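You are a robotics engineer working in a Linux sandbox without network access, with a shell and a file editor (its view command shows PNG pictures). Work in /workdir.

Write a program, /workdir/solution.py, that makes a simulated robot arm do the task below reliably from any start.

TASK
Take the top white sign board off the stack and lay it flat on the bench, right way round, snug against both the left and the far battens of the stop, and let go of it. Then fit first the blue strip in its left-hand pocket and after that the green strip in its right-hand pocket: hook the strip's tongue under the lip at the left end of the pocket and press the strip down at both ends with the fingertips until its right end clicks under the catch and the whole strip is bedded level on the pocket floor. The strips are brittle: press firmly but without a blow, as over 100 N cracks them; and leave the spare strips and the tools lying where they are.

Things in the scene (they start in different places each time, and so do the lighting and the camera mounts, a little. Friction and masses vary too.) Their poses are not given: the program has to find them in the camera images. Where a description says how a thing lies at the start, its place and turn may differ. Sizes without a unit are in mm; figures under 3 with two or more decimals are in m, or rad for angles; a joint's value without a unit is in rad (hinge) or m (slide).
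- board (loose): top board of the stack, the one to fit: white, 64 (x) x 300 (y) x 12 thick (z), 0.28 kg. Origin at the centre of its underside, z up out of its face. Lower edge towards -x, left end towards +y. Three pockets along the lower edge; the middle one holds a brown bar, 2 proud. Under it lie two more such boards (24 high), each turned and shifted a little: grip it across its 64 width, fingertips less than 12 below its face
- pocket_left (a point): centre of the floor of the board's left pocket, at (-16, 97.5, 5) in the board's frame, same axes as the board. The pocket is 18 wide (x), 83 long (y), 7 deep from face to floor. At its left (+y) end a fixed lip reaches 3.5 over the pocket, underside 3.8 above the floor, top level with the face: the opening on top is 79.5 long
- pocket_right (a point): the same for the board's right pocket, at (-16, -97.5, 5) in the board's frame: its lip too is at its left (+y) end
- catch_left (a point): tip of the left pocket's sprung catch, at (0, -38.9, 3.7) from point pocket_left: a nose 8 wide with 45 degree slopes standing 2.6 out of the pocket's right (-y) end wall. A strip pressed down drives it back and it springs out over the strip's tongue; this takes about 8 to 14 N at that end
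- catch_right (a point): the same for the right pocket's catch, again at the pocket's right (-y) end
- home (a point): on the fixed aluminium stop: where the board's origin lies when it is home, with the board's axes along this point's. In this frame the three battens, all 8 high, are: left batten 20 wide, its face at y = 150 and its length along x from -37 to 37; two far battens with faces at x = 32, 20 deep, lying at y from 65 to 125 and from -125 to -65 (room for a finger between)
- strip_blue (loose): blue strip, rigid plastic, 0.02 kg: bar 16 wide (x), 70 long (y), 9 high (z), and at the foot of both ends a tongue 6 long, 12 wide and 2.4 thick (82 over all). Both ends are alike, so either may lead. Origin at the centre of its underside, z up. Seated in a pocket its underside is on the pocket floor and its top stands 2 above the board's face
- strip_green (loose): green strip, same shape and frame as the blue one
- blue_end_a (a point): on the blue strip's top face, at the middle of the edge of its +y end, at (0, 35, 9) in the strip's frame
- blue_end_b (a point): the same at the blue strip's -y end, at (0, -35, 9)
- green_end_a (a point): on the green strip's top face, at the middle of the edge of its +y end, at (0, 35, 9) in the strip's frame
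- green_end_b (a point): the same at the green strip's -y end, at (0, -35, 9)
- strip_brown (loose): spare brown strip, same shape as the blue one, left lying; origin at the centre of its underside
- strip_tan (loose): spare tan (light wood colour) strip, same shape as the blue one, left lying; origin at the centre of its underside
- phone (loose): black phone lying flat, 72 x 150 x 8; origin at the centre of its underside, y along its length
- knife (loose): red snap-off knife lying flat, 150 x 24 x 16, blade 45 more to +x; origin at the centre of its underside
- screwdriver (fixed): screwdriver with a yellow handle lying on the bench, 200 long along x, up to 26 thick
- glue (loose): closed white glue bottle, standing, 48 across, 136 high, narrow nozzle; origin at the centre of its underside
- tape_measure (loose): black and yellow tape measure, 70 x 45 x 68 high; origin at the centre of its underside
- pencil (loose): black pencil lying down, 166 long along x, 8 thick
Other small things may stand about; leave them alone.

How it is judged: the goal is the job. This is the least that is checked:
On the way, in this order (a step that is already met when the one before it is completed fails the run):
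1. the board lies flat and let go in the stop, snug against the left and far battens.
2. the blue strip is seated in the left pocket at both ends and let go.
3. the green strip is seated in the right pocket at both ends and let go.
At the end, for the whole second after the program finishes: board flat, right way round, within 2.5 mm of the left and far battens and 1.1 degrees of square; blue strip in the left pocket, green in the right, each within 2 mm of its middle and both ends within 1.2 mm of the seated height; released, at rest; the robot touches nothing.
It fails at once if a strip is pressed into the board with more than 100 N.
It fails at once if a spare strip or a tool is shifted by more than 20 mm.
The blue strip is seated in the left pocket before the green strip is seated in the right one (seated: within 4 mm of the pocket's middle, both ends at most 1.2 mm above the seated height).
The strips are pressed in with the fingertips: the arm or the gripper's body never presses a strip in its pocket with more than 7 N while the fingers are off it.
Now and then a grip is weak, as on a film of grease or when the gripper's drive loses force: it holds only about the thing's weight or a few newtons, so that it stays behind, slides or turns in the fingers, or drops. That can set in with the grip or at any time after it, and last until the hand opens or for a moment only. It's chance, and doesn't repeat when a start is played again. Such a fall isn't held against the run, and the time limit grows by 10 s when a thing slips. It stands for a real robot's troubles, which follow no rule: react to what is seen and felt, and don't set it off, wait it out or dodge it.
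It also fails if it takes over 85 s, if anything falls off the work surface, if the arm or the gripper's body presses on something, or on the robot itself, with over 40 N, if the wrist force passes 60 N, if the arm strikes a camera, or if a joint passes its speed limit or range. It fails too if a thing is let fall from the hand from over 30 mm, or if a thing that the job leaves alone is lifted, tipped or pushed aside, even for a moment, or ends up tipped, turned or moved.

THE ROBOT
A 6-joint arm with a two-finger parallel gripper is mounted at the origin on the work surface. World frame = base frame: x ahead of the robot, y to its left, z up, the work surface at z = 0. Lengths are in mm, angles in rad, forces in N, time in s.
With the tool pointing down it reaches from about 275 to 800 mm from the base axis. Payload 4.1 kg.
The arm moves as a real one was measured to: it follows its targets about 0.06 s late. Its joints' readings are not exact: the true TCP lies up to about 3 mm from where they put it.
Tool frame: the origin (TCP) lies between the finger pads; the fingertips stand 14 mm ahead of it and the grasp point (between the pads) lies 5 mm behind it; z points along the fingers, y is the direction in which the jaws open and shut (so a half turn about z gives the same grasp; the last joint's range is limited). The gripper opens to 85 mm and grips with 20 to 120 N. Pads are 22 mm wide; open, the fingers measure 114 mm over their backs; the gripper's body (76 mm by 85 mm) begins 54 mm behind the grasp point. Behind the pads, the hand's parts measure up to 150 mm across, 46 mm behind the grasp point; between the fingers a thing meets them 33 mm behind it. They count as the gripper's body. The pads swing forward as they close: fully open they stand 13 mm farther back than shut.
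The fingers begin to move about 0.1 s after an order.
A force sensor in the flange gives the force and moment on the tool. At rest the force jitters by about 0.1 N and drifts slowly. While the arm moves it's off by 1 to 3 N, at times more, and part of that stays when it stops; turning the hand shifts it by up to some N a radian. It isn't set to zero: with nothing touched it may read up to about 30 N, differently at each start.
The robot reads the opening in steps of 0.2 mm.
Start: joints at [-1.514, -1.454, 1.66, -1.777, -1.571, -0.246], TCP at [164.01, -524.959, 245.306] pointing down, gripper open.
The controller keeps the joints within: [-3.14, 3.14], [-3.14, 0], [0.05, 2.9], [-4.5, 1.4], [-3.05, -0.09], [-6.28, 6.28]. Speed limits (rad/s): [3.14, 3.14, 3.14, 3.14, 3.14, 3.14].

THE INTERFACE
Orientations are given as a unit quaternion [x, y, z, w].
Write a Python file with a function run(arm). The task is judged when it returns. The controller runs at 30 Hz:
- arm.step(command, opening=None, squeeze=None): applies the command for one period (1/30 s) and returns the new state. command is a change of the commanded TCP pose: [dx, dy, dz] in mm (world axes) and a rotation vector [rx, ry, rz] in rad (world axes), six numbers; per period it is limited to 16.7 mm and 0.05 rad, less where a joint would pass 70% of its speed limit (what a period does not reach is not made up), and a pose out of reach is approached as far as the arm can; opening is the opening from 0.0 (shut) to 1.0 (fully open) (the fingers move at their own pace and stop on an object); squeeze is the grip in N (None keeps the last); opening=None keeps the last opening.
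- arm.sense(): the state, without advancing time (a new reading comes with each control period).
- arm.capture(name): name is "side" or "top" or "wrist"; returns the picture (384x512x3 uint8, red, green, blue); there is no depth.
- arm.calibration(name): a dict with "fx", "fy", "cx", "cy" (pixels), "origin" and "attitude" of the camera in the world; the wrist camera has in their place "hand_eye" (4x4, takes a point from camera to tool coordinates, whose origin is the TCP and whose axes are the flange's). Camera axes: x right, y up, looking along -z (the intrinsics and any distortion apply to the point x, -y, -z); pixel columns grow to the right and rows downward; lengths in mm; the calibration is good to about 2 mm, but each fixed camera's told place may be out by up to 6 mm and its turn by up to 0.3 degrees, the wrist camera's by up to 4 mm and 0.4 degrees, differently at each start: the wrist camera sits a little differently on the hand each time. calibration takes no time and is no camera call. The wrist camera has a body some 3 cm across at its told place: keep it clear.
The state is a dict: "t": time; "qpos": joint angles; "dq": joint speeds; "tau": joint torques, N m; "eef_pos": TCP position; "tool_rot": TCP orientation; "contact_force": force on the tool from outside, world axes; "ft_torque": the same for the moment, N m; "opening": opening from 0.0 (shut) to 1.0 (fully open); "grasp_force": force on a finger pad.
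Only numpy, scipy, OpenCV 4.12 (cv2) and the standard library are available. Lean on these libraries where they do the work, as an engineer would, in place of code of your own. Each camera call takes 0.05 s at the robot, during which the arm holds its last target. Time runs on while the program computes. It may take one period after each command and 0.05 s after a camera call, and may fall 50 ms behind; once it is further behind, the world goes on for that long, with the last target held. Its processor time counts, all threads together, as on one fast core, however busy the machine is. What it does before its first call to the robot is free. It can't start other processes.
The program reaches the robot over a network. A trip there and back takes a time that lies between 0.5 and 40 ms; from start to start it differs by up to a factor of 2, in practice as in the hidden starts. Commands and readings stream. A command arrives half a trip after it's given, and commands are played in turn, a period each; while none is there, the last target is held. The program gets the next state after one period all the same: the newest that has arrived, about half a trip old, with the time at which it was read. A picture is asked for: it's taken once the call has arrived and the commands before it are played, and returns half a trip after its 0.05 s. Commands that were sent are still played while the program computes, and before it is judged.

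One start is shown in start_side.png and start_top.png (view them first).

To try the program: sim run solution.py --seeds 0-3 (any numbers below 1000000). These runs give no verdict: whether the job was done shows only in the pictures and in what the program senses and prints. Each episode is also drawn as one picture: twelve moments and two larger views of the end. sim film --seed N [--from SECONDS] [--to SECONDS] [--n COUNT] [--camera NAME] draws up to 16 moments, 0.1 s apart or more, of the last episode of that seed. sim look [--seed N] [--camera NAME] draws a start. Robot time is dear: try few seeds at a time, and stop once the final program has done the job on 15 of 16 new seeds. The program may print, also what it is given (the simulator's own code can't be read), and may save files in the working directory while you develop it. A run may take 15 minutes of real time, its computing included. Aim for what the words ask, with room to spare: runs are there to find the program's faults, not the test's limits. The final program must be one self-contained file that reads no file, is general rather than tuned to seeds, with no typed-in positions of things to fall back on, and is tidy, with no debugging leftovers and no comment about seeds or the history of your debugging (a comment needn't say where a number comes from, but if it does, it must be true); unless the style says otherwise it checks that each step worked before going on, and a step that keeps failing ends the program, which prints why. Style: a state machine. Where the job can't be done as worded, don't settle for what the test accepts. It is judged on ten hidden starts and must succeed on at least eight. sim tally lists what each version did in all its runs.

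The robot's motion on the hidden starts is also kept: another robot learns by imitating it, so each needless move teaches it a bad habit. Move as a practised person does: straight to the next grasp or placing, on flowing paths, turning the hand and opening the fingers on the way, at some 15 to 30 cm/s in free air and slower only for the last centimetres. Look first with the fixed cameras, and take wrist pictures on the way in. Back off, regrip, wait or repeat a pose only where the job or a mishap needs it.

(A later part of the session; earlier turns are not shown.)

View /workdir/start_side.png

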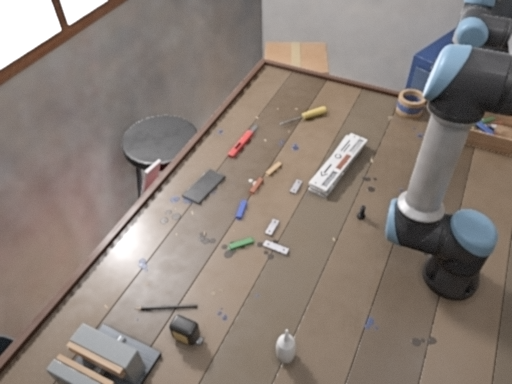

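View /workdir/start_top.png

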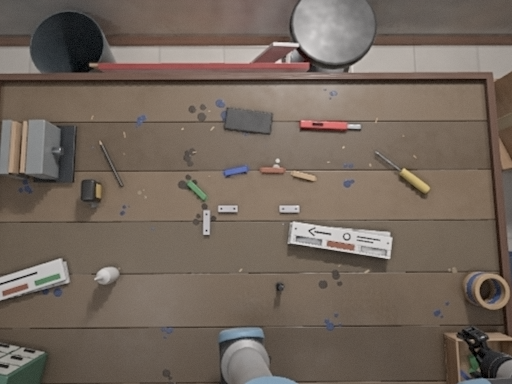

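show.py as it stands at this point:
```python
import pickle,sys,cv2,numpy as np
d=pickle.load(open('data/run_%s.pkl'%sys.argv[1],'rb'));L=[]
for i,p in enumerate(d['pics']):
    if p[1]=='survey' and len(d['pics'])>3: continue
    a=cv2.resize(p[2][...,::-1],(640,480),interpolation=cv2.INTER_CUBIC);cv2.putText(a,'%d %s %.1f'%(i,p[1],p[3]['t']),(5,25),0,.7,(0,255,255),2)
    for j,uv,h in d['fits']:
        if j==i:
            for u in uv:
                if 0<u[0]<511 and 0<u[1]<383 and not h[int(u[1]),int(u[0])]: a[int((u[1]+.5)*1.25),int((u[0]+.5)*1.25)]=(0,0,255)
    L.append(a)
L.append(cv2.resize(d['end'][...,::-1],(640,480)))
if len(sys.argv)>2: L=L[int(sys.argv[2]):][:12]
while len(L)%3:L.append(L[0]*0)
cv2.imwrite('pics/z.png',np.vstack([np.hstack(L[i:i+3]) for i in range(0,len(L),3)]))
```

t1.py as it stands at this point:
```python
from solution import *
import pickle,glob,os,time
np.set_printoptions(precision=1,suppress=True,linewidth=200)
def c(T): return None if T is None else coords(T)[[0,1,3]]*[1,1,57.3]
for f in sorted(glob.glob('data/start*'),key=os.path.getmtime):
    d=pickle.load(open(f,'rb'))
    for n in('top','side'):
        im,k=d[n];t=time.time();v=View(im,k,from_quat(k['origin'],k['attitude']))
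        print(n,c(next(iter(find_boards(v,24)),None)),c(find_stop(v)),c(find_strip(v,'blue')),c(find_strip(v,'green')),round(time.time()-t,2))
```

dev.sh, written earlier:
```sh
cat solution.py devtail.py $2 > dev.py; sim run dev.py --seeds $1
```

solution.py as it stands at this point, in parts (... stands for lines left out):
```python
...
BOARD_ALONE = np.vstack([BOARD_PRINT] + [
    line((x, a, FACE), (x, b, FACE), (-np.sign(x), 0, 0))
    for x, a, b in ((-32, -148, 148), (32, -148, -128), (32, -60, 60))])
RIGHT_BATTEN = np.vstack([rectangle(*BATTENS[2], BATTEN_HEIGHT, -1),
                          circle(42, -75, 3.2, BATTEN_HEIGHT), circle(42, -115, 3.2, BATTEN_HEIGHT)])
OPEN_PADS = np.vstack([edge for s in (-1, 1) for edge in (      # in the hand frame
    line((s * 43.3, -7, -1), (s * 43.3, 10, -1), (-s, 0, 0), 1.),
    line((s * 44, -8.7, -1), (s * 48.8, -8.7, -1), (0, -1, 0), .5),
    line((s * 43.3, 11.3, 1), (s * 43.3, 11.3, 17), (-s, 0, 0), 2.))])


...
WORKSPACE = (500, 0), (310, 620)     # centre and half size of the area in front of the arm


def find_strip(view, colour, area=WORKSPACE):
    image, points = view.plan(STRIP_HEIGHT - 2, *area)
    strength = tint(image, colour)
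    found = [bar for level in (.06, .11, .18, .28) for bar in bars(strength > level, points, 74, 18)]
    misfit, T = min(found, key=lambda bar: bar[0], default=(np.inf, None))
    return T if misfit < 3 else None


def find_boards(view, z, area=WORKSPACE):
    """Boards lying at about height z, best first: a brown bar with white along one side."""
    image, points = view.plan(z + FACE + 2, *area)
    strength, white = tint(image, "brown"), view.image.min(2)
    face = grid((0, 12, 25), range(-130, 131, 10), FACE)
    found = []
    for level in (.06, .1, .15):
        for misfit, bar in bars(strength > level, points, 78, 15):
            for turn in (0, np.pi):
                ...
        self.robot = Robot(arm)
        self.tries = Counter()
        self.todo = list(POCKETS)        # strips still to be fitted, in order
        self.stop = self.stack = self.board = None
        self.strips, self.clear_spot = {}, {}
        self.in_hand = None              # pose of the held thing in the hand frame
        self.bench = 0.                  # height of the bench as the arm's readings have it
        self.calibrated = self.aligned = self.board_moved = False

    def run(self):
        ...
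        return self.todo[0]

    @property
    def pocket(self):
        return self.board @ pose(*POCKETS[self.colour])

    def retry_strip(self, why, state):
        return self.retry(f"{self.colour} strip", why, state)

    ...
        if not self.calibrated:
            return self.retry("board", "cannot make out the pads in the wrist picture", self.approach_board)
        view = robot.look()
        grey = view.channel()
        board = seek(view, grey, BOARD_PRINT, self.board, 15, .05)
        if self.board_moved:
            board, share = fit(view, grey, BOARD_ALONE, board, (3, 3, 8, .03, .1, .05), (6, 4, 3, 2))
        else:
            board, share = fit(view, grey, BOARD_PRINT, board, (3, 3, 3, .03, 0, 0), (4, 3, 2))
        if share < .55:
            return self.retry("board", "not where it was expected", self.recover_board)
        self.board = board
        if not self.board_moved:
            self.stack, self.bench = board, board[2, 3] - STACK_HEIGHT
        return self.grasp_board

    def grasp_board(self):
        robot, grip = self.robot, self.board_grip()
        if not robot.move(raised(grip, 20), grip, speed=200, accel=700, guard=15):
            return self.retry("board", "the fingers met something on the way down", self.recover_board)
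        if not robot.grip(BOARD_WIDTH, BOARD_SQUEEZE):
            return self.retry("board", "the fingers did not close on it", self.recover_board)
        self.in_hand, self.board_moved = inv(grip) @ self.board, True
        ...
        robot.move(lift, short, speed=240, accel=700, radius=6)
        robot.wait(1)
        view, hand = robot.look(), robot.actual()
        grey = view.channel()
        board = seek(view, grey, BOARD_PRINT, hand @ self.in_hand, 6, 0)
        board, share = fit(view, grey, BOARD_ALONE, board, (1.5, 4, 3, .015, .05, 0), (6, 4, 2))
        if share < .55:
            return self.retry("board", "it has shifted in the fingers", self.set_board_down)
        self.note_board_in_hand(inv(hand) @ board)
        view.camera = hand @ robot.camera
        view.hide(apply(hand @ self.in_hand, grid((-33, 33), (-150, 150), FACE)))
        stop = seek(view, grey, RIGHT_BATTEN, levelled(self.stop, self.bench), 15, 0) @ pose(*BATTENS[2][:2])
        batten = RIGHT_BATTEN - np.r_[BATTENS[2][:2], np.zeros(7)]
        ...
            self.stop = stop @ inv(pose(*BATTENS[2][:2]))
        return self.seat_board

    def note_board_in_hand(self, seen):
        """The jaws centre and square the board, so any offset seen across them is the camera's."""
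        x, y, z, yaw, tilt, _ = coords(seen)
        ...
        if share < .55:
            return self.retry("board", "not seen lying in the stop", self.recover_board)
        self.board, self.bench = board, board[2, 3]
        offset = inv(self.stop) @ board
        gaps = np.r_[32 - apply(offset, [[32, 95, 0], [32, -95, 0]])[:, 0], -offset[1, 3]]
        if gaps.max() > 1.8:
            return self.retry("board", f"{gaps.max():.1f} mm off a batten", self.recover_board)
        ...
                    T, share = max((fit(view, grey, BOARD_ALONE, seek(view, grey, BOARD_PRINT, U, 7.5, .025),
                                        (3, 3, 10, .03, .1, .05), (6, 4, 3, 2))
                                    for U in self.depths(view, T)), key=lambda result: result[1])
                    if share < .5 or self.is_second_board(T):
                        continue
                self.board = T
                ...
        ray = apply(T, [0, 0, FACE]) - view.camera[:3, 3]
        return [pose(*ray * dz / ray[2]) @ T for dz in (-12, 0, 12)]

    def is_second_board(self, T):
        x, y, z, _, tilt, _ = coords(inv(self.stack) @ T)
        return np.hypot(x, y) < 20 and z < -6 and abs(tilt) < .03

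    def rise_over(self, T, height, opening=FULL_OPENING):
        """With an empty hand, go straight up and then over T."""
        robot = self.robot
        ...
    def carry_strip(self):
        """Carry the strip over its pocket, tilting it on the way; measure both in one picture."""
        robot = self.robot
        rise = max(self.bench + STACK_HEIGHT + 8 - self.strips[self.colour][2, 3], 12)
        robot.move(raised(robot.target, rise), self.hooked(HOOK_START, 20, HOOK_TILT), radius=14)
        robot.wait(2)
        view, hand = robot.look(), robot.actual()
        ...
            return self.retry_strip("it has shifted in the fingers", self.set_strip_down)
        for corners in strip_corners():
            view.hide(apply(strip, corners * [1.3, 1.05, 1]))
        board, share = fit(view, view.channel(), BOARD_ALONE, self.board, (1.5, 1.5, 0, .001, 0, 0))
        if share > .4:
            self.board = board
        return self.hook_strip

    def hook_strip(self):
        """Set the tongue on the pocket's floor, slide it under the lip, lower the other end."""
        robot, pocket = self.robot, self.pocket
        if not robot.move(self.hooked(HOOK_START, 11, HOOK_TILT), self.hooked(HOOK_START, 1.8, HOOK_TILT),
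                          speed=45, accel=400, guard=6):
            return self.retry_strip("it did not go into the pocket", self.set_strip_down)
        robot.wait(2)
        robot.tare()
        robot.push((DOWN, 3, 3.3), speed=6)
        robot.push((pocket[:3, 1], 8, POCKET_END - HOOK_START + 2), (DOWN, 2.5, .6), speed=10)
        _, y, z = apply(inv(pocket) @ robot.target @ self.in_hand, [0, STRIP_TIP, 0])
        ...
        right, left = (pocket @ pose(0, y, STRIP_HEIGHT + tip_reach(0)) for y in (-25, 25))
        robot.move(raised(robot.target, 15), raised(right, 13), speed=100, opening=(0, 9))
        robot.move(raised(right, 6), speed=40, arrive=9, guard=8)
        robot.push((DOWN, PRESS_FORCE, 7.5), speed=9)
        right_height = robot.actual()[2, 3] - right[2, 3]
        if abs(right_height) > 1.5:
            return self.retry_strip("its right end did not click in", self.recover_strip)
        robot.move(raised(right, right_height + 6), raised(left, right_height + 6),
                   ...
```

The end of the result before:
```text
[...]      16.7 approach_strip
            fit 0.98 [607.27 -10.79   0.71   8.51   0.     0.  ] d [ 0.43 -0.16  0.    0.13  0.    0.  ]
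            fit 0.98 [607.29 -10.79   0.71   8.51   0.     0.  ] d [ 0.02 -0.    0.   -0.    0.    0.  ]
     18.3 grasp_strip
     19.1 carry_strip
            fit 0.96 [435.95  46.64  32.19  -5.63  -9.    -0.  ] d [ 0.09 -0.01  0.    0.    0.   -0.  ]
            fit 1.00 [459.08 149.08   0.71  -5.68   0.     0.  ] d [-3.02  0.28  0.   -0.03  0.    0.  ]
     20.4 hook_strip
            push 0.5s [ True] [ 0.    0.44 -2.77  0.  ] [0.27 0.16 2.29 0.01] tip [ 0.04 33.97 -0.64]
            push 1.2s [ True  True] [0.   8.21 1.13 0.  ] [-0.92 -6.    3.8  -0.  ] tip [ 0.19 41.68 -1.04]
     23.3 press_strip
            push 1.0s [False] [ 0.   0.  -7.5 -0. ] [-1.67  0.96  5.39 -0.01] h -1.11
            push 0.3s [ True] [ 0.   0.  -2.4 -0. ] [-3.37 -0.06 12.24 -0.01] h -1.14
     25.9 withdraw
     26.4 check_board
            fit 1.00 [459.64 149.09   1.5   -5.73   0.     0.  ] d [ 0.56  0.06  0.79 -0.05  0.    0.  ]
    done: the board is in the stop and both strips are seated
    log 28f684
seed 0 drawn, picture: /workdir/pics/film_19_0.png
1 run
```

```bash
cd /workdir; python3 show.py 28f684
```

View /workdir/pics/z.png

View /workdir/pics/film_19_0.png

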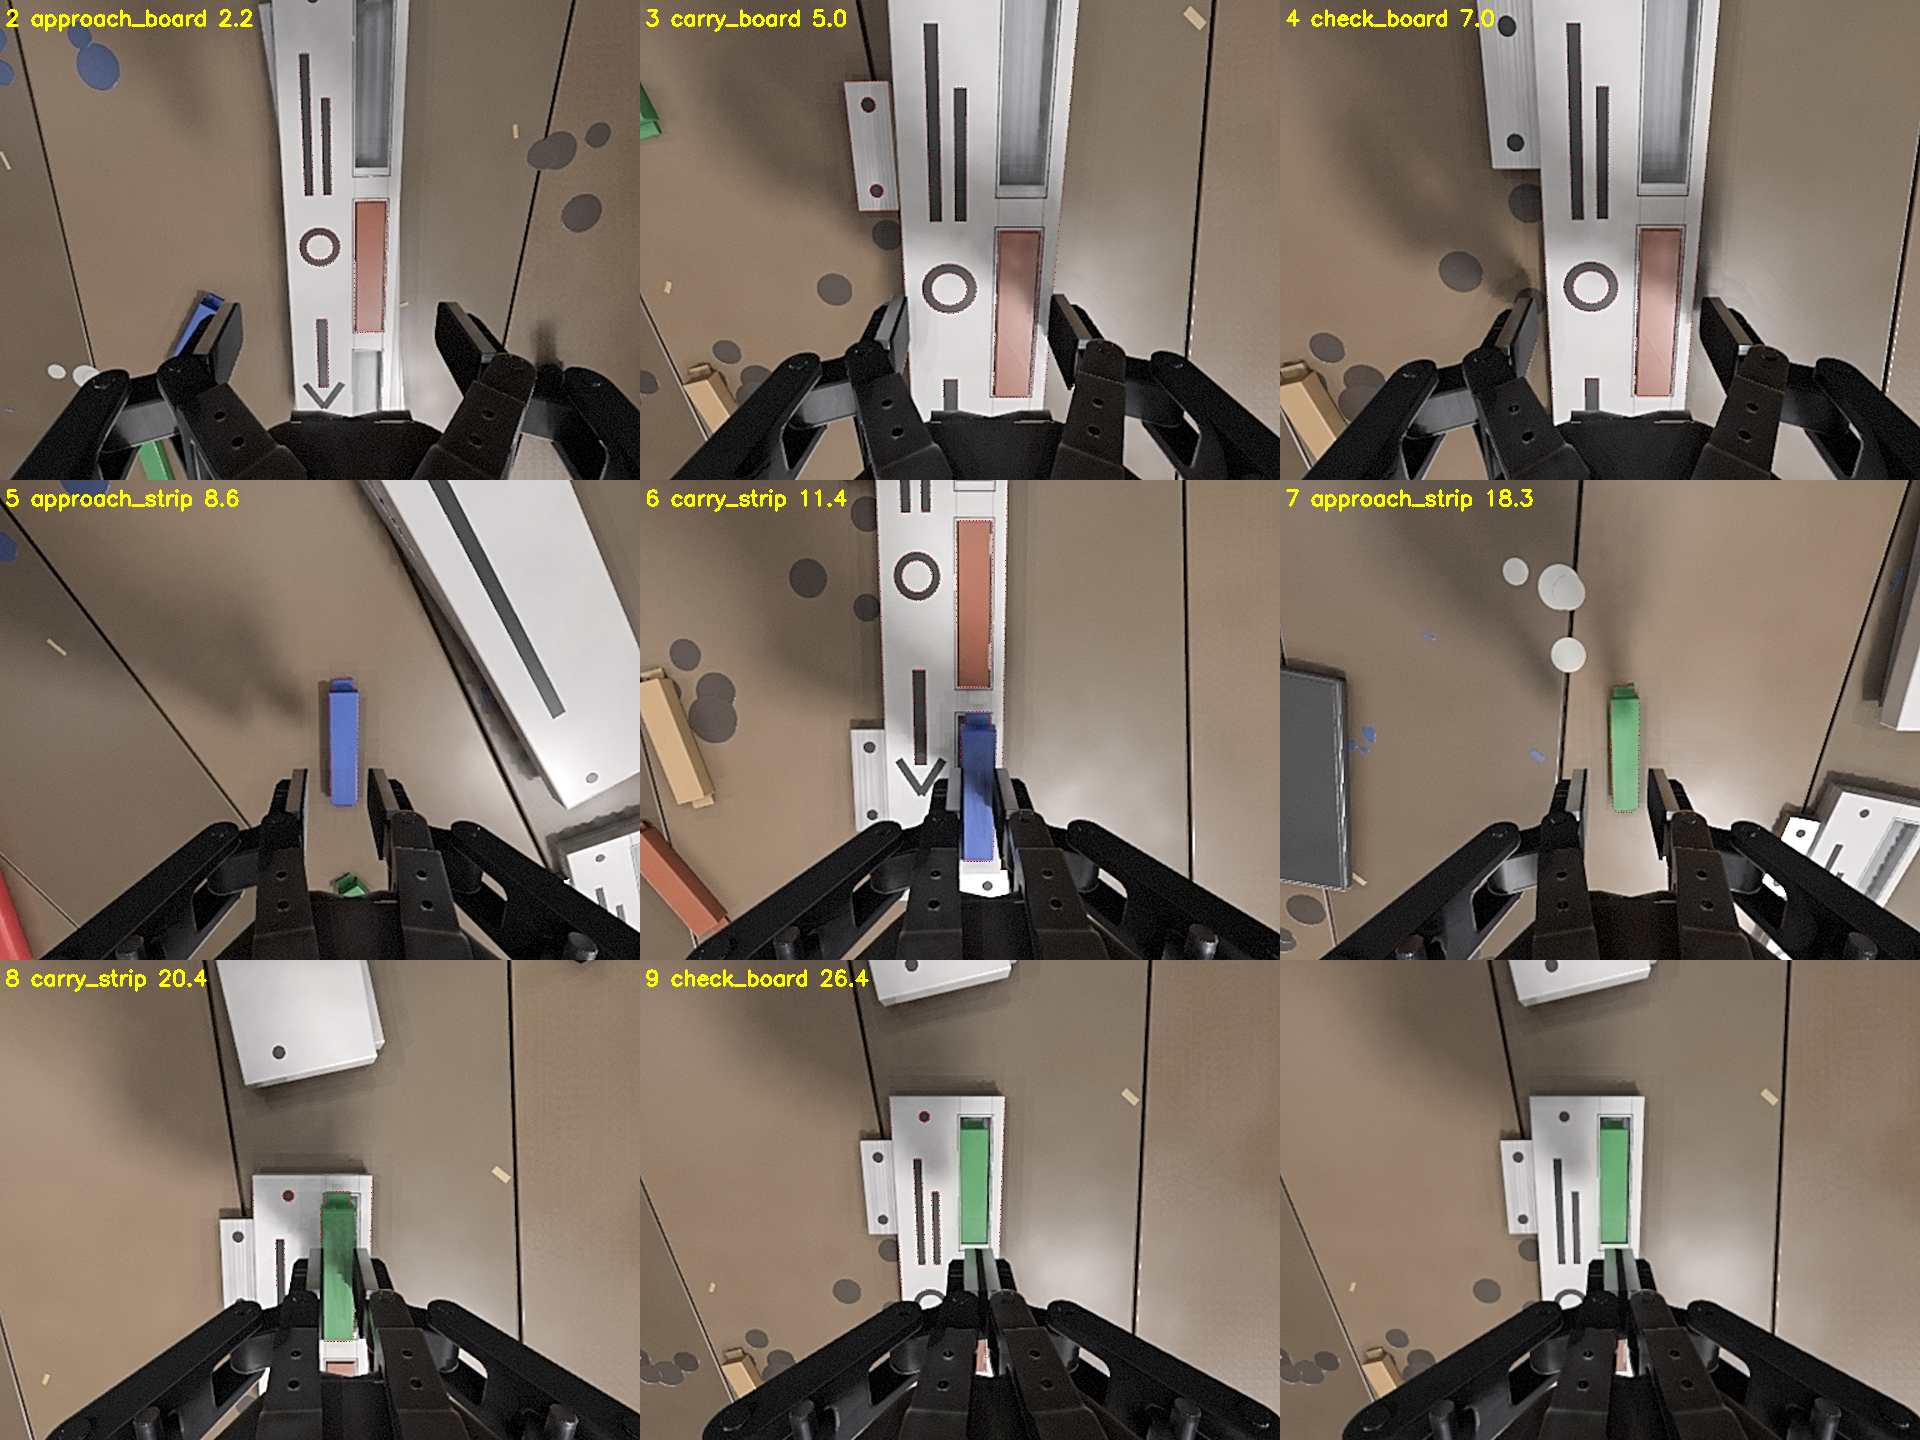

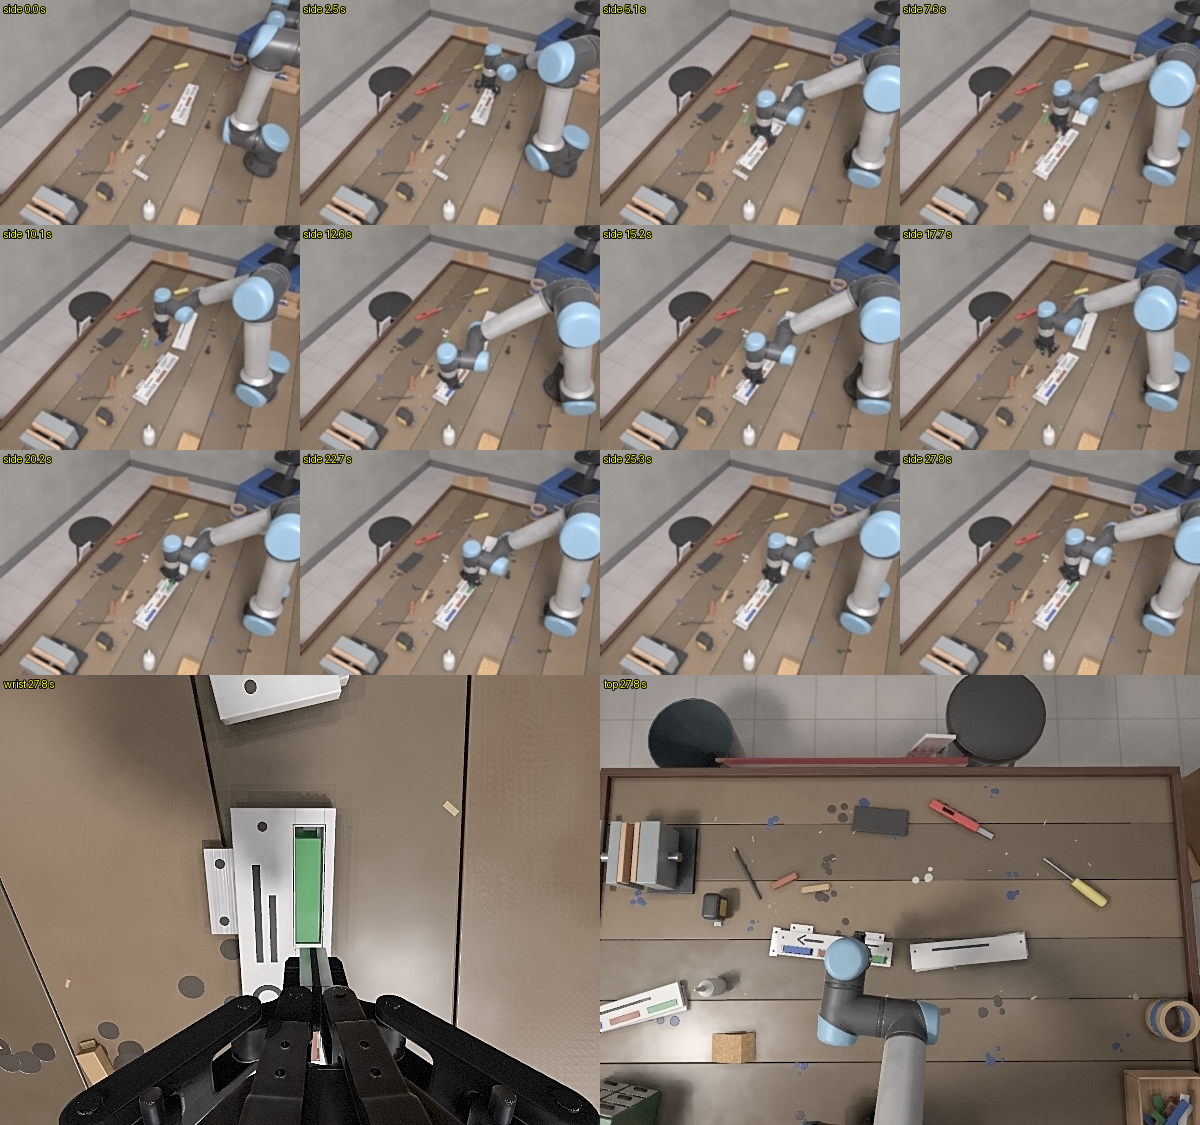

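```bash
cd /workdir; cat > ed.py <<'E'
import sys
s=open('solution.py').read()
def rep(a,b):
    global s
    assert s.count(a)==1,(s.count(a),a)
    s=s.replace(a,b)
def between(a,b,new):
    global s
    i=s.index(a);j=s.index(b,i);s=s[:i]+new+s[j:]
def save(): open('solution.py','w').write(s)
E
cat > p1.py <<'E'
from ed import *
between('def find_strip(','def find_boards(','''def find_strip(view, colour, area=WORKSPACE):
    """The likeliest strip of this colour; a bar framed in white, as on a finished sign, ranks last."""
    image, points = view.plan(STRIP_HEIGHT - 2, *area)
    strength, white = tint(image, colour), view.image.min(2)

    def beside(T, distance):
        return np.median(sample(white, view.project(apply(T, grid((-distance, distance), range(-30, 31, 6))))[None]))

    found = [(misfit + 3 * (beside(T, 17) > beside(T, 70) + 35), T)
             for level in (.06, .11, .18, .28)
             for misfit, T in bars(strength > level, points, 74, 18) if misfit < 3]
    return min(found, key=lambda bar: bar[0])[1] if found else None


''')
rep('''    line((s * 43.3, -7, -1), (s * 43.3, 10, -1), (-s, 0, 0), 1.),
    line((s * 44, -8.7, -1), (s * 48.8, -8.7, -1), (0, -1, 0), .5),
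    line((s * 43.3, 11.3, 1), (s * 43.3, 11.3, 17), (-s, 0, 0), 2.))])''','''    line((s * 43.3, -7, -1.8), (s * 43.3, 10, -1.8), (-s, 0, 0), 1.),
    line((s * 44, -8.7, -1.8), (s * 48.8, -8.7, -1.8), (0, -1, 0), .5),
    line((s * 43.3, 11.3, 0), (s * 43.3, 11.3, 16), (-s, 0, 0), 2.))])''')
between('RIGHT_BATTEN =','OPEN_PADS =','''BATTEN_TOP = np.vstack([rectangle(0, 0, 10, 30, BATTEN_HEIGHT, -1),
                        circle(0, 20, 3.2, BATTEN_HEIGHT), circle(0, -20, 3.2, BATTEN_HEIGHT)])
''')
rep('''            board, share = fit(view, grey, BOARD_PRINT, board, (3, 3, 3, .03, 0, 0), (4, 3, 2))''','''            board, share = fit(view, grey, BOARD_PRINT, board, (3, 3, 3, .03, .01, 0), (4, 3, 2))''')
rep('''        self.board = board
        if not self.board_moved:
            self.stack, self.bench = board, board[2, 3] - STACK_HEIGHT
        return self.grasp_board
''','''        if not self.board_moved:
            # The stack is level, so any slope seen along it is the camera's.
            hand, pitch = robot.actual(), pose(tilt=-coords(board)[4])
            robot.camera = pitch @ robot.camera
            board = hand @ pitch @ inv(hand) @ board
            self.stack, self.bench = board, board[2, 3] - STACK_HEIGHT
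        self.board = board
        return self.grasp_board
''')
between('        view.hide(apply(hand @ self.in_hand, grid','    def note_board_in_hand','''        self.stop_seen = self.measure_stop(view, hand @ self.in_hand, 15, .015)
        return self.seat_board

    def measure_stop(self, view, board, doubt, yaw_doubt):
        """Refine the stop's pose on its right far batten, seen past the board."""
        view.hide(apply(board, grid((-33, 33), (-150, 150), FACE)))
        grey, place = view.channel(), pose(*BATTENS[2][:2])
        batten = seek(view, grey, BATTEN_TOP, levelled(self.stop, self.bench) @ place, doubt, 0)
        batten, share = fit(view, grey, BATTEN_TOP, batten, (3, 3, 0, yaw_doubt, 0, 0), (4, 3, 2))
        if share > .55:
            self.stop = batten @ inv(place)
        return share > .55

''')
rep('''        offset = inv(self.stop) @ board
''','''        self.measure_stop(view, board, 3, .001)
        offset = inv(self.stop) @ board
''')
rep("if share < .5 or self.is_second_board(T):","if share < .5:")
between('    def is_second_board','    def rise_over','')
rep('''        board, share = fit(view, view.channel(), BOARD_ALONE, self.board, (1.5, 1.5, 0, .001, 0, 0))
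        if share > .4:
            self.board = board
''','''        grey = view.channel()
        board, share = fit(view, grey, BOARD_ALONE, self.board, (2, 2, 0, .001, 0, 0), (6, 3, 2))
        if share < .4:
            return self.retry_strip("cannot make out the board under it", self.set_strip_down)
        self.pocket = board @ pose(*POCKETS[self.colour])
''')
between('    @property\n    def pocket','    def retry_strip','')
rep("self.hooked(HOOK_START, 20, HOOK_TILT), radius=14)","self.hooked(HOOK_START, 20, HOOK_TILT), radius=14)")
rep('''        rise = max(self.bench + STACK_HEIGHT + 8 - self.strips''','''        self.pocket = self.board @ pose(*POCKETS[self.colour])
        rise = max(self.bench + STACK_HEIGHT + 8 - self.strips''')
rep("self.stop = self.stack = self.board = None","self.stop = self.stack = self.board = self.pocket = None")
rep("self.calibrated = self.aligned = self.board_moved = False","self.calibrated = self.board_moved = self.stop_seen = False")
rep("self.hooked(HOOK_START, 1.8, HOOK_TILT)","self.hooked(HOOK_START, 2, HOOK_TILT)")
rep("robot.push((DOWN, 3, 3.3), speed=6)","robot.push((DOWN, 3, 4), speed=6)")
rep('''        robot.push((DOWN, PRESS_FORCE, 7.5), speed=9)
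''','''        firm, = robot.push((DOWN, PRESS_FORCE, 9), speed=9)
''')
rep("if abs(right_height) > 1.5:","if not firm or right_height > 2:")
save()
E
python3 p1.py; python3 t1.py | grep top | cut -c60-; sh dev.sh 1-4
```

```text
   0.4] [576.  121.5 -14.9] 0.13
.4  -29.4] [613.  -11.3   6.9] 0.12
.4  128.5] [566.6 322.   90.7] 0.12
  29.4] [647.9  76.2 112.6] 0.12
  17.6] [592.5 191.2  60.4] 0.12
  -5.9] [528.4 199.1  52.8] 0.12
.3   68.6] [559.1  18.4 -16.9] 0.13
 131. ] [678.6  -2.5  -9.4] 0.15
.3    2.8] [612.5 167.  -22.7] 0.16
  30.7] [ 613.3 -126.2   57.8] 0.17
 109.8] [643.5 241.7  87.2] 0.15
.1    6.9] [589.6 184.2   7. ] 0.15
  29.1] [ 581.2 -280.6   29.6] 0.15
  98.5] [577.5  84.5  58.9] 0.15
  99.5] [534.8 270.3  79.1] 0.15
   8. ] [ 636.7 -197.6  -13.3] 0.16
seed 1: ran (27.42 s, 0.09 s of it while the program computed)
  peaks (forces smoothed over 0.04 s; joint_speed as a share of its limit): {'wrist_N': 21.5, 'joint_speed': 0.28}
  printed:
      0.0 survey
            fit 1.00 [ 166.31 -520.63  245.63   17.35    0.      0.  ] d [3.49 3.45 0.33 0.   0.   0.  ]
      0.2 approach_board
            fit 0.92 [ 516.94 -264.97   24.37   -2.38   -0.05    0.  ] d [ 0.13  1.02  0.37  0.19 -0.05  0.  ]
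      2.3 grasp_board
      3.2 carry_board
            fit 0.94 [424.9   25.18  31.65   6.33   0.55   0.04] d [ 0.02  0.96 -0.54  0.06  0.54 -0.  ]
            fit 1.00 [491.71 -45.     0.37   7.12   0.     0.  ] d [-0.45  0.12  0.    0.86  0.    0.  ]
      4.9 seat_board
            push 0.6s [ True  True] [5.07 3.48 0.   0.  ] [-4.25 -5.46  0.84  0.02] 
            push 1.0s [ True] [ 0.   0.  -1.9  0. ] [-6.86 -6.14  5.52  0.05] 
      7.5 check_board
            fit 0.97 [439.    43.57  -0.08   7.13   0.     0.  ] d [-0.2  -0.17 -0.44  0.03  0.    0.  ]
            fit 0.98 [492.14 -45.41  -0.08   7.13   0.     0.  ] d [0.37 1.04 0.   0.01 0.   0.  ]
      7.5 approach_strip
            fit 0.97 [611.19 287.57  -0.08   1.22   0.     0.  ] d [ 0.55 -0.44  0.   -0.58  0.    0.  ]
            fit 0.95 [611.19 287.54  -0.08   1.24   0.     0.  ] d [-0.   -0.03  0.    0.02  0.    0.  ]
      9.1 grasp_strip
      9.9 carry_strip
            fit 0.84 [412.05 131.02  31.53   7.12  -9.    -0.  ] d [ 0.13 -0.88  0.    0.    0.   -0.  ]
            fit 0.99 [440.01  43.76  -0.08   7.11   0.     0.  ] d [ 1.03  0.06  0.   -0.01  0.    0.  ]
     11.3 hook_strip
            push 0.6s [ True] [ 0.    0.5  -3.17  0.  ] [-0.28  0.04  2.62  0.  ] tip [ 0.05 33.97 -1.02]
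            push 0.9s [ True  True] [-0.    8.63  1.11  0.  ] [ 0.4  -6.34  4.45 -0.01] tip [ 0.22 42.   -1.28]
     14.0 press_strip
            push 1.0s [ True] [ 0.    0.   -7.23  0.  ] [-7.62  1.01 21.66  0.02] h -0.49
            push 0.3s [ True] [ 0.    0.   -2.18  0.  ] [-3.72 -0.65 13.65 -0.05] h -0.40
     16.7 approach_strip
            fit 0.98 [578.3  113.95  -0.08 -14.01   0.     0.  ] d [-0.51  0.68  0.   -0.51  0.    0.  ]
            fit 0.98 [578.3  113.93  -0.08 -14.01   0.     0.  ] d [ 0.01 -0.02  0.    0.    0.    0.  ]
     17.8 grasp_strip
     18.6 carry_strip
            fit 0.98 [436.09 -61.99  31.42   7.12  -9.    -0.  ] d [ 0.06 -0.33 -0.   -0.    0.    0.  ]
            fit 1.00 [437.51  43.57  -0.08   7.11   0.     0.  ] d [-1.48  0.18  0.   -0.02  0.    0.  ]
     20.0 hook_strip
            push 0.5s [ True] [ 0.    0.47 -2.97 -0.  ] [-0.33 -0.38  2.65  0.  ] tip [ 0.04 33.94 -0.81]
            push 1.1s [ True  True] [-0.    8.73  1.44 -0.  ] [-0.55 -6.28  3.09 -0.01] tip [ 0.18 42.11 -0.66]
     22.9 press_strip
            push 1.0s [ True] [ 0.    0.   -7.39 -0.  ] [-3.54  4.08 20.51  0.03] h -0.47
            push 0.3s [ True] [ 0.    0.   -2.19 -0.  ] [-2.44  1.15 13.   -0.02] h -0.41
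     25.5 withdraw
     26.0 check_board
            fit 0.98 [437.91  43.91   0.89   7.05   0.     0.  ] d [-1.04  0.47  0.97 -0.08  0.    0.  ]
            fit 1.00 [490.94 -45.03   0.89   7.13   0.     0.  ] d [ 0.36  0.53  0.   -0.    0.    0.  ]
    done: the board is in the stop and both strips are seated
    log 6d50a8
seed 2: ran (29.02 s, 0.1 s of it while the program computed)
  peaks (forces smoothed over 0.04 s; joint_speed as a share of its limit): {'wrist_N': 20.52, 'joint_speed': 0.29}
  printed:
      0.0 survey
            fit 1.00 [ 162.89 -520.31  244.58   17.35   -0.     -0.  ] d [ 0.31  4.78 -0.73  0.    0.    0.  ]
      0.2 approach_board
            fit 0.98 [ 390.56 -234.94   23.8   -15.43   -0.04    0.  ] d [ 0.53  0.5  -0.2   0.39 -0.04  0.  ]
      2.1 grasp_board
      3.0 carry_board
            fit 0.96 [396.86 117.38  31.2   -5.67   0.47   0.05] d [ 0.06 -0.21 -0.41 -0.02  0.47 -0.  ]
            fit 1.00 [437.57  42.03  -0.2   -4.63   0.     0.  ] d [0.74 0.46 0.   1.04 0.   0.  ]
      5.0 seat_board
            push 1.5s [ True  True] [ 5.53  3.97  0.   -0.23] [-5.   -4.7   0.42 -0.21] 
            push 0.2s [ True] [ 0.    0.   -1.41  0.  ] [-7.66 -4.29  5.94 -0.24] 
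      7.7 check_board
            fit 0.98 [404.52 139.89  -0.24  -4.88   0.     0.  ] d [-0.22 -0.17 -0.04  0.01  0.    0.  ]
            fit 0.98 [438.09  41.79  -0.24  -4.65   0.     0.  ] d [ 0.53 -0.21  0.   -0.02  0.    0.  ]
      7.7 approach_strip
            fit 0.99 [615.58 236.8   -0.24  29.76   0.     0.  ] d [-0.11  0.52  0.    0.38  0.    0.  ]
            fit 0.99 [615.56 236.84  -0.24  29.77   0.     0.  ] d [0.   0.04 0.   0.   0.   0.  ]
      9.2 grasp_strip
     10.0 carry_strip
            fit 0.94 [396.11 231.92  31.24  -4.87  -9.    -0.  ] d [-0.12 -0.06  0.   -0.    0.   -0.  ]
            fit 0.98 [405.23 139.61  -0.24  -4.89   0.     0.  ] d [ 0.74 -0.22  0.   -0.01  0.    0.  ]
     11.4 hook_strip
            push 0.7s [False] [ 0.    0.63 -3.95 -0.  ] [-0.26 -0.4   0.29 -0.  ] tip [-0.01 33.99 -1.66]
            push 1.6s [False False] [ 0.    9.48  0.89 -0.  ] [ 0.46 -1.75  0.02 -0.01] tip [ 0.04 43.19 -2.58]
     14.7 press_strip
            push 1.0s [ True] [ 0.   -0.   -7.07 -0.  ] [-4.97 -2.18 20.45  0.04] h -0.29
            push 0.3s [ True] [ 0.   -0.   -2.18 -0.  ] [-4.37 -2.94 14.3  -0.02] h -0.15
     17.4 approach_strip
            fit 0.92 [638.24  77.01  -0.24 -67.22   0.     0.  ] d [0.08 0.4  0.   0.21 0.   0.  ]
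            fit 0.90 [638.23  76.96  -0.24 -67.23   0.     0.  ] d [ 0.04 -0.03  0.   -0.01  0.    0.  ]
     19.2 grasp_strip
     20.0 carry_strip
            fit 0.97 [379.56  37.72  31.22  -4.88  -9.    -0.01] d [-0.13  0.08  0.    0.    0.    0.  ]
            fit 1.00 [403.14 140.02  -0.24  -4.87   0.     0.  ] d [-1.39  0.01  0.    0.01  0.    0.  ]
     21.8 hook_strip
            push 0.7s [False] [ 0.    0.63 -3.95 -0.  ] [-0.03  0.03  1.01  0.  ] tip [-0.   33.98 -1.66]
            push 1.0s [False False] [-0.    9.48  0.89 -0.  ] [-0.32 -1.07  0.71 -0.  ] tip [ 0.   43.04 -2.57]
     24.5 press_strip
            push 0.9s [ True] [-0.    0.   -7.11  0.  ] [-4.64  1.91 19.72  0.03] h -0.44
            push 0.3s [ True] [-0.   -0.   -2.18  0.  ] [-3.7  -0.22 14.94 -0.04] h -0.35
     27.1 withdraw
     27.6 check_board
            fit 0.97 [402.89 140.21   0.35  -4.72   0.     0.  ] d [-1.65  0.18  0.59  0.16  0.    0.  ]
            fit 1.00 [436.75  42.36   0.35  -4.67   0.     0.  ] d [ 0.12 -1.03  0.   -0.02  0.    0.  ]
    done: the board is in the stop and both strips are seated
    log 047903
seed 3: ran (28.53 s, 0.09 s of it while the program computed)
  peaks (forces smoothed over 0.04 s; joint_speed as a share of its limit): {'wrist_N': 20.67, 'joint_speed': 0.31}
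  printed:
      0.0 survey
            fit 1.00 [ 164.24 -523.3   246.84   17.35   -0.      0.  ] d [0.72 1.52 1.53 0.   0.   0.  ]
      0.2 approach_board
            fit 0.95 [ 529.5  -324.57   23.75   -6.58   -0.      0.  ] d [-0.02 -0.13 -0.25 -0.45 -0.   -0.  ]
      2.2 grasp_board
      3.1 carry_board
            fit 0.99 [408.96  -5.98  31.13   1.04   0.23   0.03] d [ 0.06 -0.25 -0.49  0.02  0.22 -0.  ]
            fit 1.00 [464.78 -69.5   -0.25   2.11   0.     0.  ] d [ 0.06 -0.56  0.    1.11  0.    0.  ]
      5.0 seat_board
            push 1.2s [ True  True] [ 4.89  3.85  0.   -0.06] [-4.6  -5.    1.09 -0.2 ] 
            push 1.5s [ True] [ 0.    0.   -2.23 -0.  ] [-7.11 -4.99  5.88 -0.24] 
      8.7 check_board
            fit 0.96 [420.09  23.69  -0.59   1.97   0.     0.  ] d [-0.16 -0.17 -0.34 -0.05  0.    0.  ]
            fit 0.98 [465.1  -69.74  -0.59   2.14   0.     0.  ] d [ 0.32 -0.24  0.    0.02  0.    0.  ]
      8.8 approach_strip
            fit 0.98 [516.75 -45.38  -0.59  18.15   0.     0.  ] d [-0.23 -0.44  0.    0.59  0.    0.  ]
            fit 0.98 [516.75 -45.41  -0.59  18.16   0.     0.  ] d [-0.   -0.03  0.    0.01  0.    0.  ]
      9.7 grasp_strip
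     10.5 carry_strip
            fit 0.80 [401.   114.07  30.86   1.99  -9.     0.  ] d [ 0.11 -0.15 -0.    0.    0.   -0.  ]
            fit 0.98 [421.12  23.43  -0.59   1.99   0.     0.  ] d [ 1.02 -0.3   0.    0.02  0.    0.  ]
     11.8 hook_strip
            push 0.5s [ True] [ 0.    0.47 -2.97 -0.  ] [-0.09 -0.44  2.59  0.  ] tip [ 0.04 33.96 -0.81]
            push 0.8s [ True  True] [ 0.    7.92  1.29 -0.  ] [-0.68 -6.72  4.3  -0.02] tip [ 0.17 41.39 -0.84]
     14.4 press_strip
            push 0.9s [ True] [ 0.    0.   -6.66  0.  ] [-6.58  1.16 20.56  0.05] h -0.00
            push 0.3s [ True] [ 0.    0.   -2.18  0.  ] [-4.94 -0.8  15.81 -0.02] h 0.07
     17.0 approach_strip
            fit 0.97 [587.87 198.43  -0.59  62.01   0.     0.  ] d [-0.32 -0.02  0.    0.19  0.    0.  ]
            fit 0.97 [587.9  198.41  -0.59  61.98   0.     0.  ] d [-0.01 -0.04  0.   -0.02  0.    0.  ]
     18.5 grasp_strip
     19.3 carry_strip
            fit 1.00 [407.58 -81.13  30.88   1.96  -9.     0.  ] d [-0.06 -0.26 -0.    0.    0.    0.  ]
            fit 1.00 [418.77  23.78  -0.59   1.99   0.     0.  ] d [-1.31  0.13  0.    0.02  0.    0.  ]
     21.3 hook_strip
            push 0.6s [ True] [ 0.    0.5  -3.17  0.  ] [-0.85 -0.61  2.46 -0.01] tip [ 0.01 33.93 -1.01]
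            push 0.9s [ True  True] [-0.    8.67  1.03  0.  ] [-0.27 -6.01  3.63 -0.  ] tip [ 0.21 42.09 -1.28]
     24.0 press_strip
            push 1.0s [ True] [ 0.    0.   -6.81 -0.  ] [-4.07  4.55 20.7   0.03] h 0.01
            push 0.3s [ True] [ 0.    0.   -2.19 -0.  ] [-4.52  1.69 16.06 -0.01] h 0.03
     26.6 withdraw
     27.1 check_board
            fit 0.98 [419.11  24.09   0.39   1.99   0.     0.  ] d [-0.96  0.43  0.98  0.01  0.    0.  ]
            fit 1.00 [464.2  -69.23   0.39   2.12   0.     0.  ] d [ 0.62  0.54  0.   -0.02  0.    0.  ]
    done: the board is in the stop and both strips are seated
    log a897bd
seed 4: ran (31.04 s, 0.25 s of it while the program computed)
  peaks (forces smoothed over 0.04 s; joint_speed as a share of its limit): {'wrist_N': 27.04, 'joint_speed': 0.28}
  printed:
      0.0 survey
            fit 1.00 [ 164.29 -523.56  241.71   17.35   -0.      0.  ] d [ 0.7   1.25 -3.61  0.    0.    0.  ]
      0.2 approach_board
            fit 0.92 [ 427.17 -238.53   24.23  -11.43    0.3    -0.  ] d [-0.16 -0.71  0.23  0.28  0.3   0.  ]
      2.1 grasp_board
      3.0 carry_board
            fit 0.92 [580.85  86.83  30.93  -5.99  -0.22   0.05] d [ 0.01  1.34 -0.98  0.11 -0.22 -0.  ]
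            fit 1.00 [633.27  15.31   0.23  -4.59   0.     0.  ] d [ 0.52 -0.05  0.    1.52  0.    0.  ]
      5.0 seat_board
    board: it met something on the way down
      5.7 set_board_down
            push 0.0s [ True] [0. 0. 0. 0.] [ 0.72  0.16 10.08  0.15] 
      6.0 recover_board
            fit 0.95 [594.61 109.23   6.19  -4.6   -1.85   2.37] d [ 0.45 -1.06  5.97  0.3  -1.85  2.37]
            fit 0.95 [594.61 109.23   6.19  -4.6   -1.85   2.37] d [-1.33  1.09 -6.03  0.3  -1.85  2.37]
            fit 0.95 [594.61 109.23   6.2   -4.6   -1.85   2.38] d [ -1.61   3.24 -18.03   0.3   -1.85   2.38]
      6.9 approach_board
            fit 0.95 [595.37 109.31   5.43  -4.57  -1.99   0.07] d [ 0.78  0.17 -0.73  0.02 -0.14 -2.3 ]
      7.5 grasp_board
      8.4 carry_board
            fit 0.92 [582.83  89.74  31.06  -4.55  -0.1    0.05] d [ 0.    0.32 -0.92  0.05 -0.1  -0.  ]
            fit 1.00 [633.37  15.21   0.23  -4.62   0.     0.  ] d [ 0.11 -0.09  0.   -0.03  0.    0.  ]
      9.1 seat_board
    board: it met something on the way down
      9.8 set_board_down
            push 0.0s [ True] [0. 0. 0. 0.] [-1.81  0.56 11.68  0.07] 
     10.1 recover_board
            fit 0.95 [594.96 109.19   6.15  -4.64  -1.89   2.18] d [ 0.46 -1.18  5.92  0.16 -1.89  2.18]
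            fit 0.95 [594.96 109.19   6.15  -4.64  -1.88   2.18] d [-1.31  0.98 -6.07  0.16 -1.88  2.18]
            fit 0.95 [594.96 109.19   6.15  -4.64  -1.89   2.2 ] d [ -0.09   3.13 -18.07   0.16  -1.89   2.2 ]
     10.9 approach_board
            fit 0.95 [595.62 109.32   5.4   -4.61  -1.93   0.54] d [ 0.68  0.2  -0.72  0.03 -0.04 -1.64]
     11.5 grasp_board
     12.4 carry_board
            fit 0.89 [582.93  89.59  31.15  -4.58  -0.03   0.05] d [-0.03  0.23 -0.83  0.05 -0.02 -0.  ]
            fit 1.00 [633.33  15.18   0.23  -4.68   0.     0.  ] d [-0.04 -0.03  0.   -0.06  0.    0.  ]
     13.1 seat_board
            push 2.5s [ True  True] [4.9  5.44 0.   0.  ] [-6.09 -3.35 -3.53 -0.09] 
            push 1.7s [False] [-0.   0.  -4.5  0. ] [-8.28  0.9   2.42 -0.12] 
     18.3 check_board
            fit 0.83 [599.74 113.11   6.49  -4.67   0.     0.  ] d [-0.29 -2.23  6.26  0.    0.    0.  ]
            fit 0.67 [631.59  14.78   6.49  -4.69   0.     0.  ] d [-0.2  -0.54  0.   -0.01  0.    0.  ]
     18.3 approach_strip
            fit 0.82 [677.21 -94.32   6.49  -4.63   0.     0.  ] d [-0.59  0.64  0.   -0.2   0.    0.  ]
            fit 0.83 [677.21 -94.26   6.49  -4.61   0.     0.  ] d [-0.01  0.06  0.    0.02  0.    0.  ]
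     19.6 grasp_strip
    blue strip: the fingers did not close on it
     20.5 recover_strip
     21.2 approach_strip
            fit 0.88 [677.6  -94.12   6.49  -4.7    0.     0.  ] d [ 0.43  1.39  0.   -0.27  0.    0.  ]
            fit 0.89 [677.6  -94.11   6.49  -4.7    0.     0.  ] d [-0.  0.  0.  0.  0.  0.]
     21.8 grasp_strip
    blue strip: the fingers did not close on it
     22.7 recover_strip
     23.4 approach_strip
            fit 0.86 [677.57 -94.22   6.49  -4.66   0.     0.  ] d [ 0.28  1.11  0.   -0.12  0.    0.  ]
            fit 0.90 [677.58 -94.17   6.49  -4.66   0.     0.  ] d [-0.    0.05  0.    0.    0.    0.  ]
     23.9 grasp_strip
    blue strip: the fingers did not close on it
     24.8 recover_strip
     25.5 approach_strip
            fit 0.86 [677.59 -94.22   6.49  -4.67   0.     0.  ] d [ 0.37  1.06  0.   -0.21  0.    0.  ]
            fit 0.90 [677.59 -94.15   6.49  -4.67   0.     0.  ] d [-0.    0.07  0.   -0.    0.    0.  ]
     26.1 grasp_strip
    blue strip: the fingers did not close on it
     27.0 recover_strip
     27.7 approach_strip
            fit 0.86 [677.56 -94.29   6.49  -4.64   0.     0.  ] d [0.3  0.84 0.   1.2  0.   0.  ]
            fit 0.88 [677.56 -94.27   6.49  -4.64   0.     0.  ] d [-0.    0.03  0.   -0.    0.    0.  ]
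     28.2 grasp_strip
    blue strip: the fingers did not close on it
    stopped: gave up on the blue strip after 5 tries: the fingers did not close on it
    log ec585c
seed 1 drawn, picture: /workdir/pics/film_23_1.png
seed 2 drawn, picture: /workdir/pics/film_23_2.png
seed 3 drawn, picture: /workdir/pics/film_23_3.png
seed 4 drawn, picture: /workdir/pics/film_23_4.png
4 run
```

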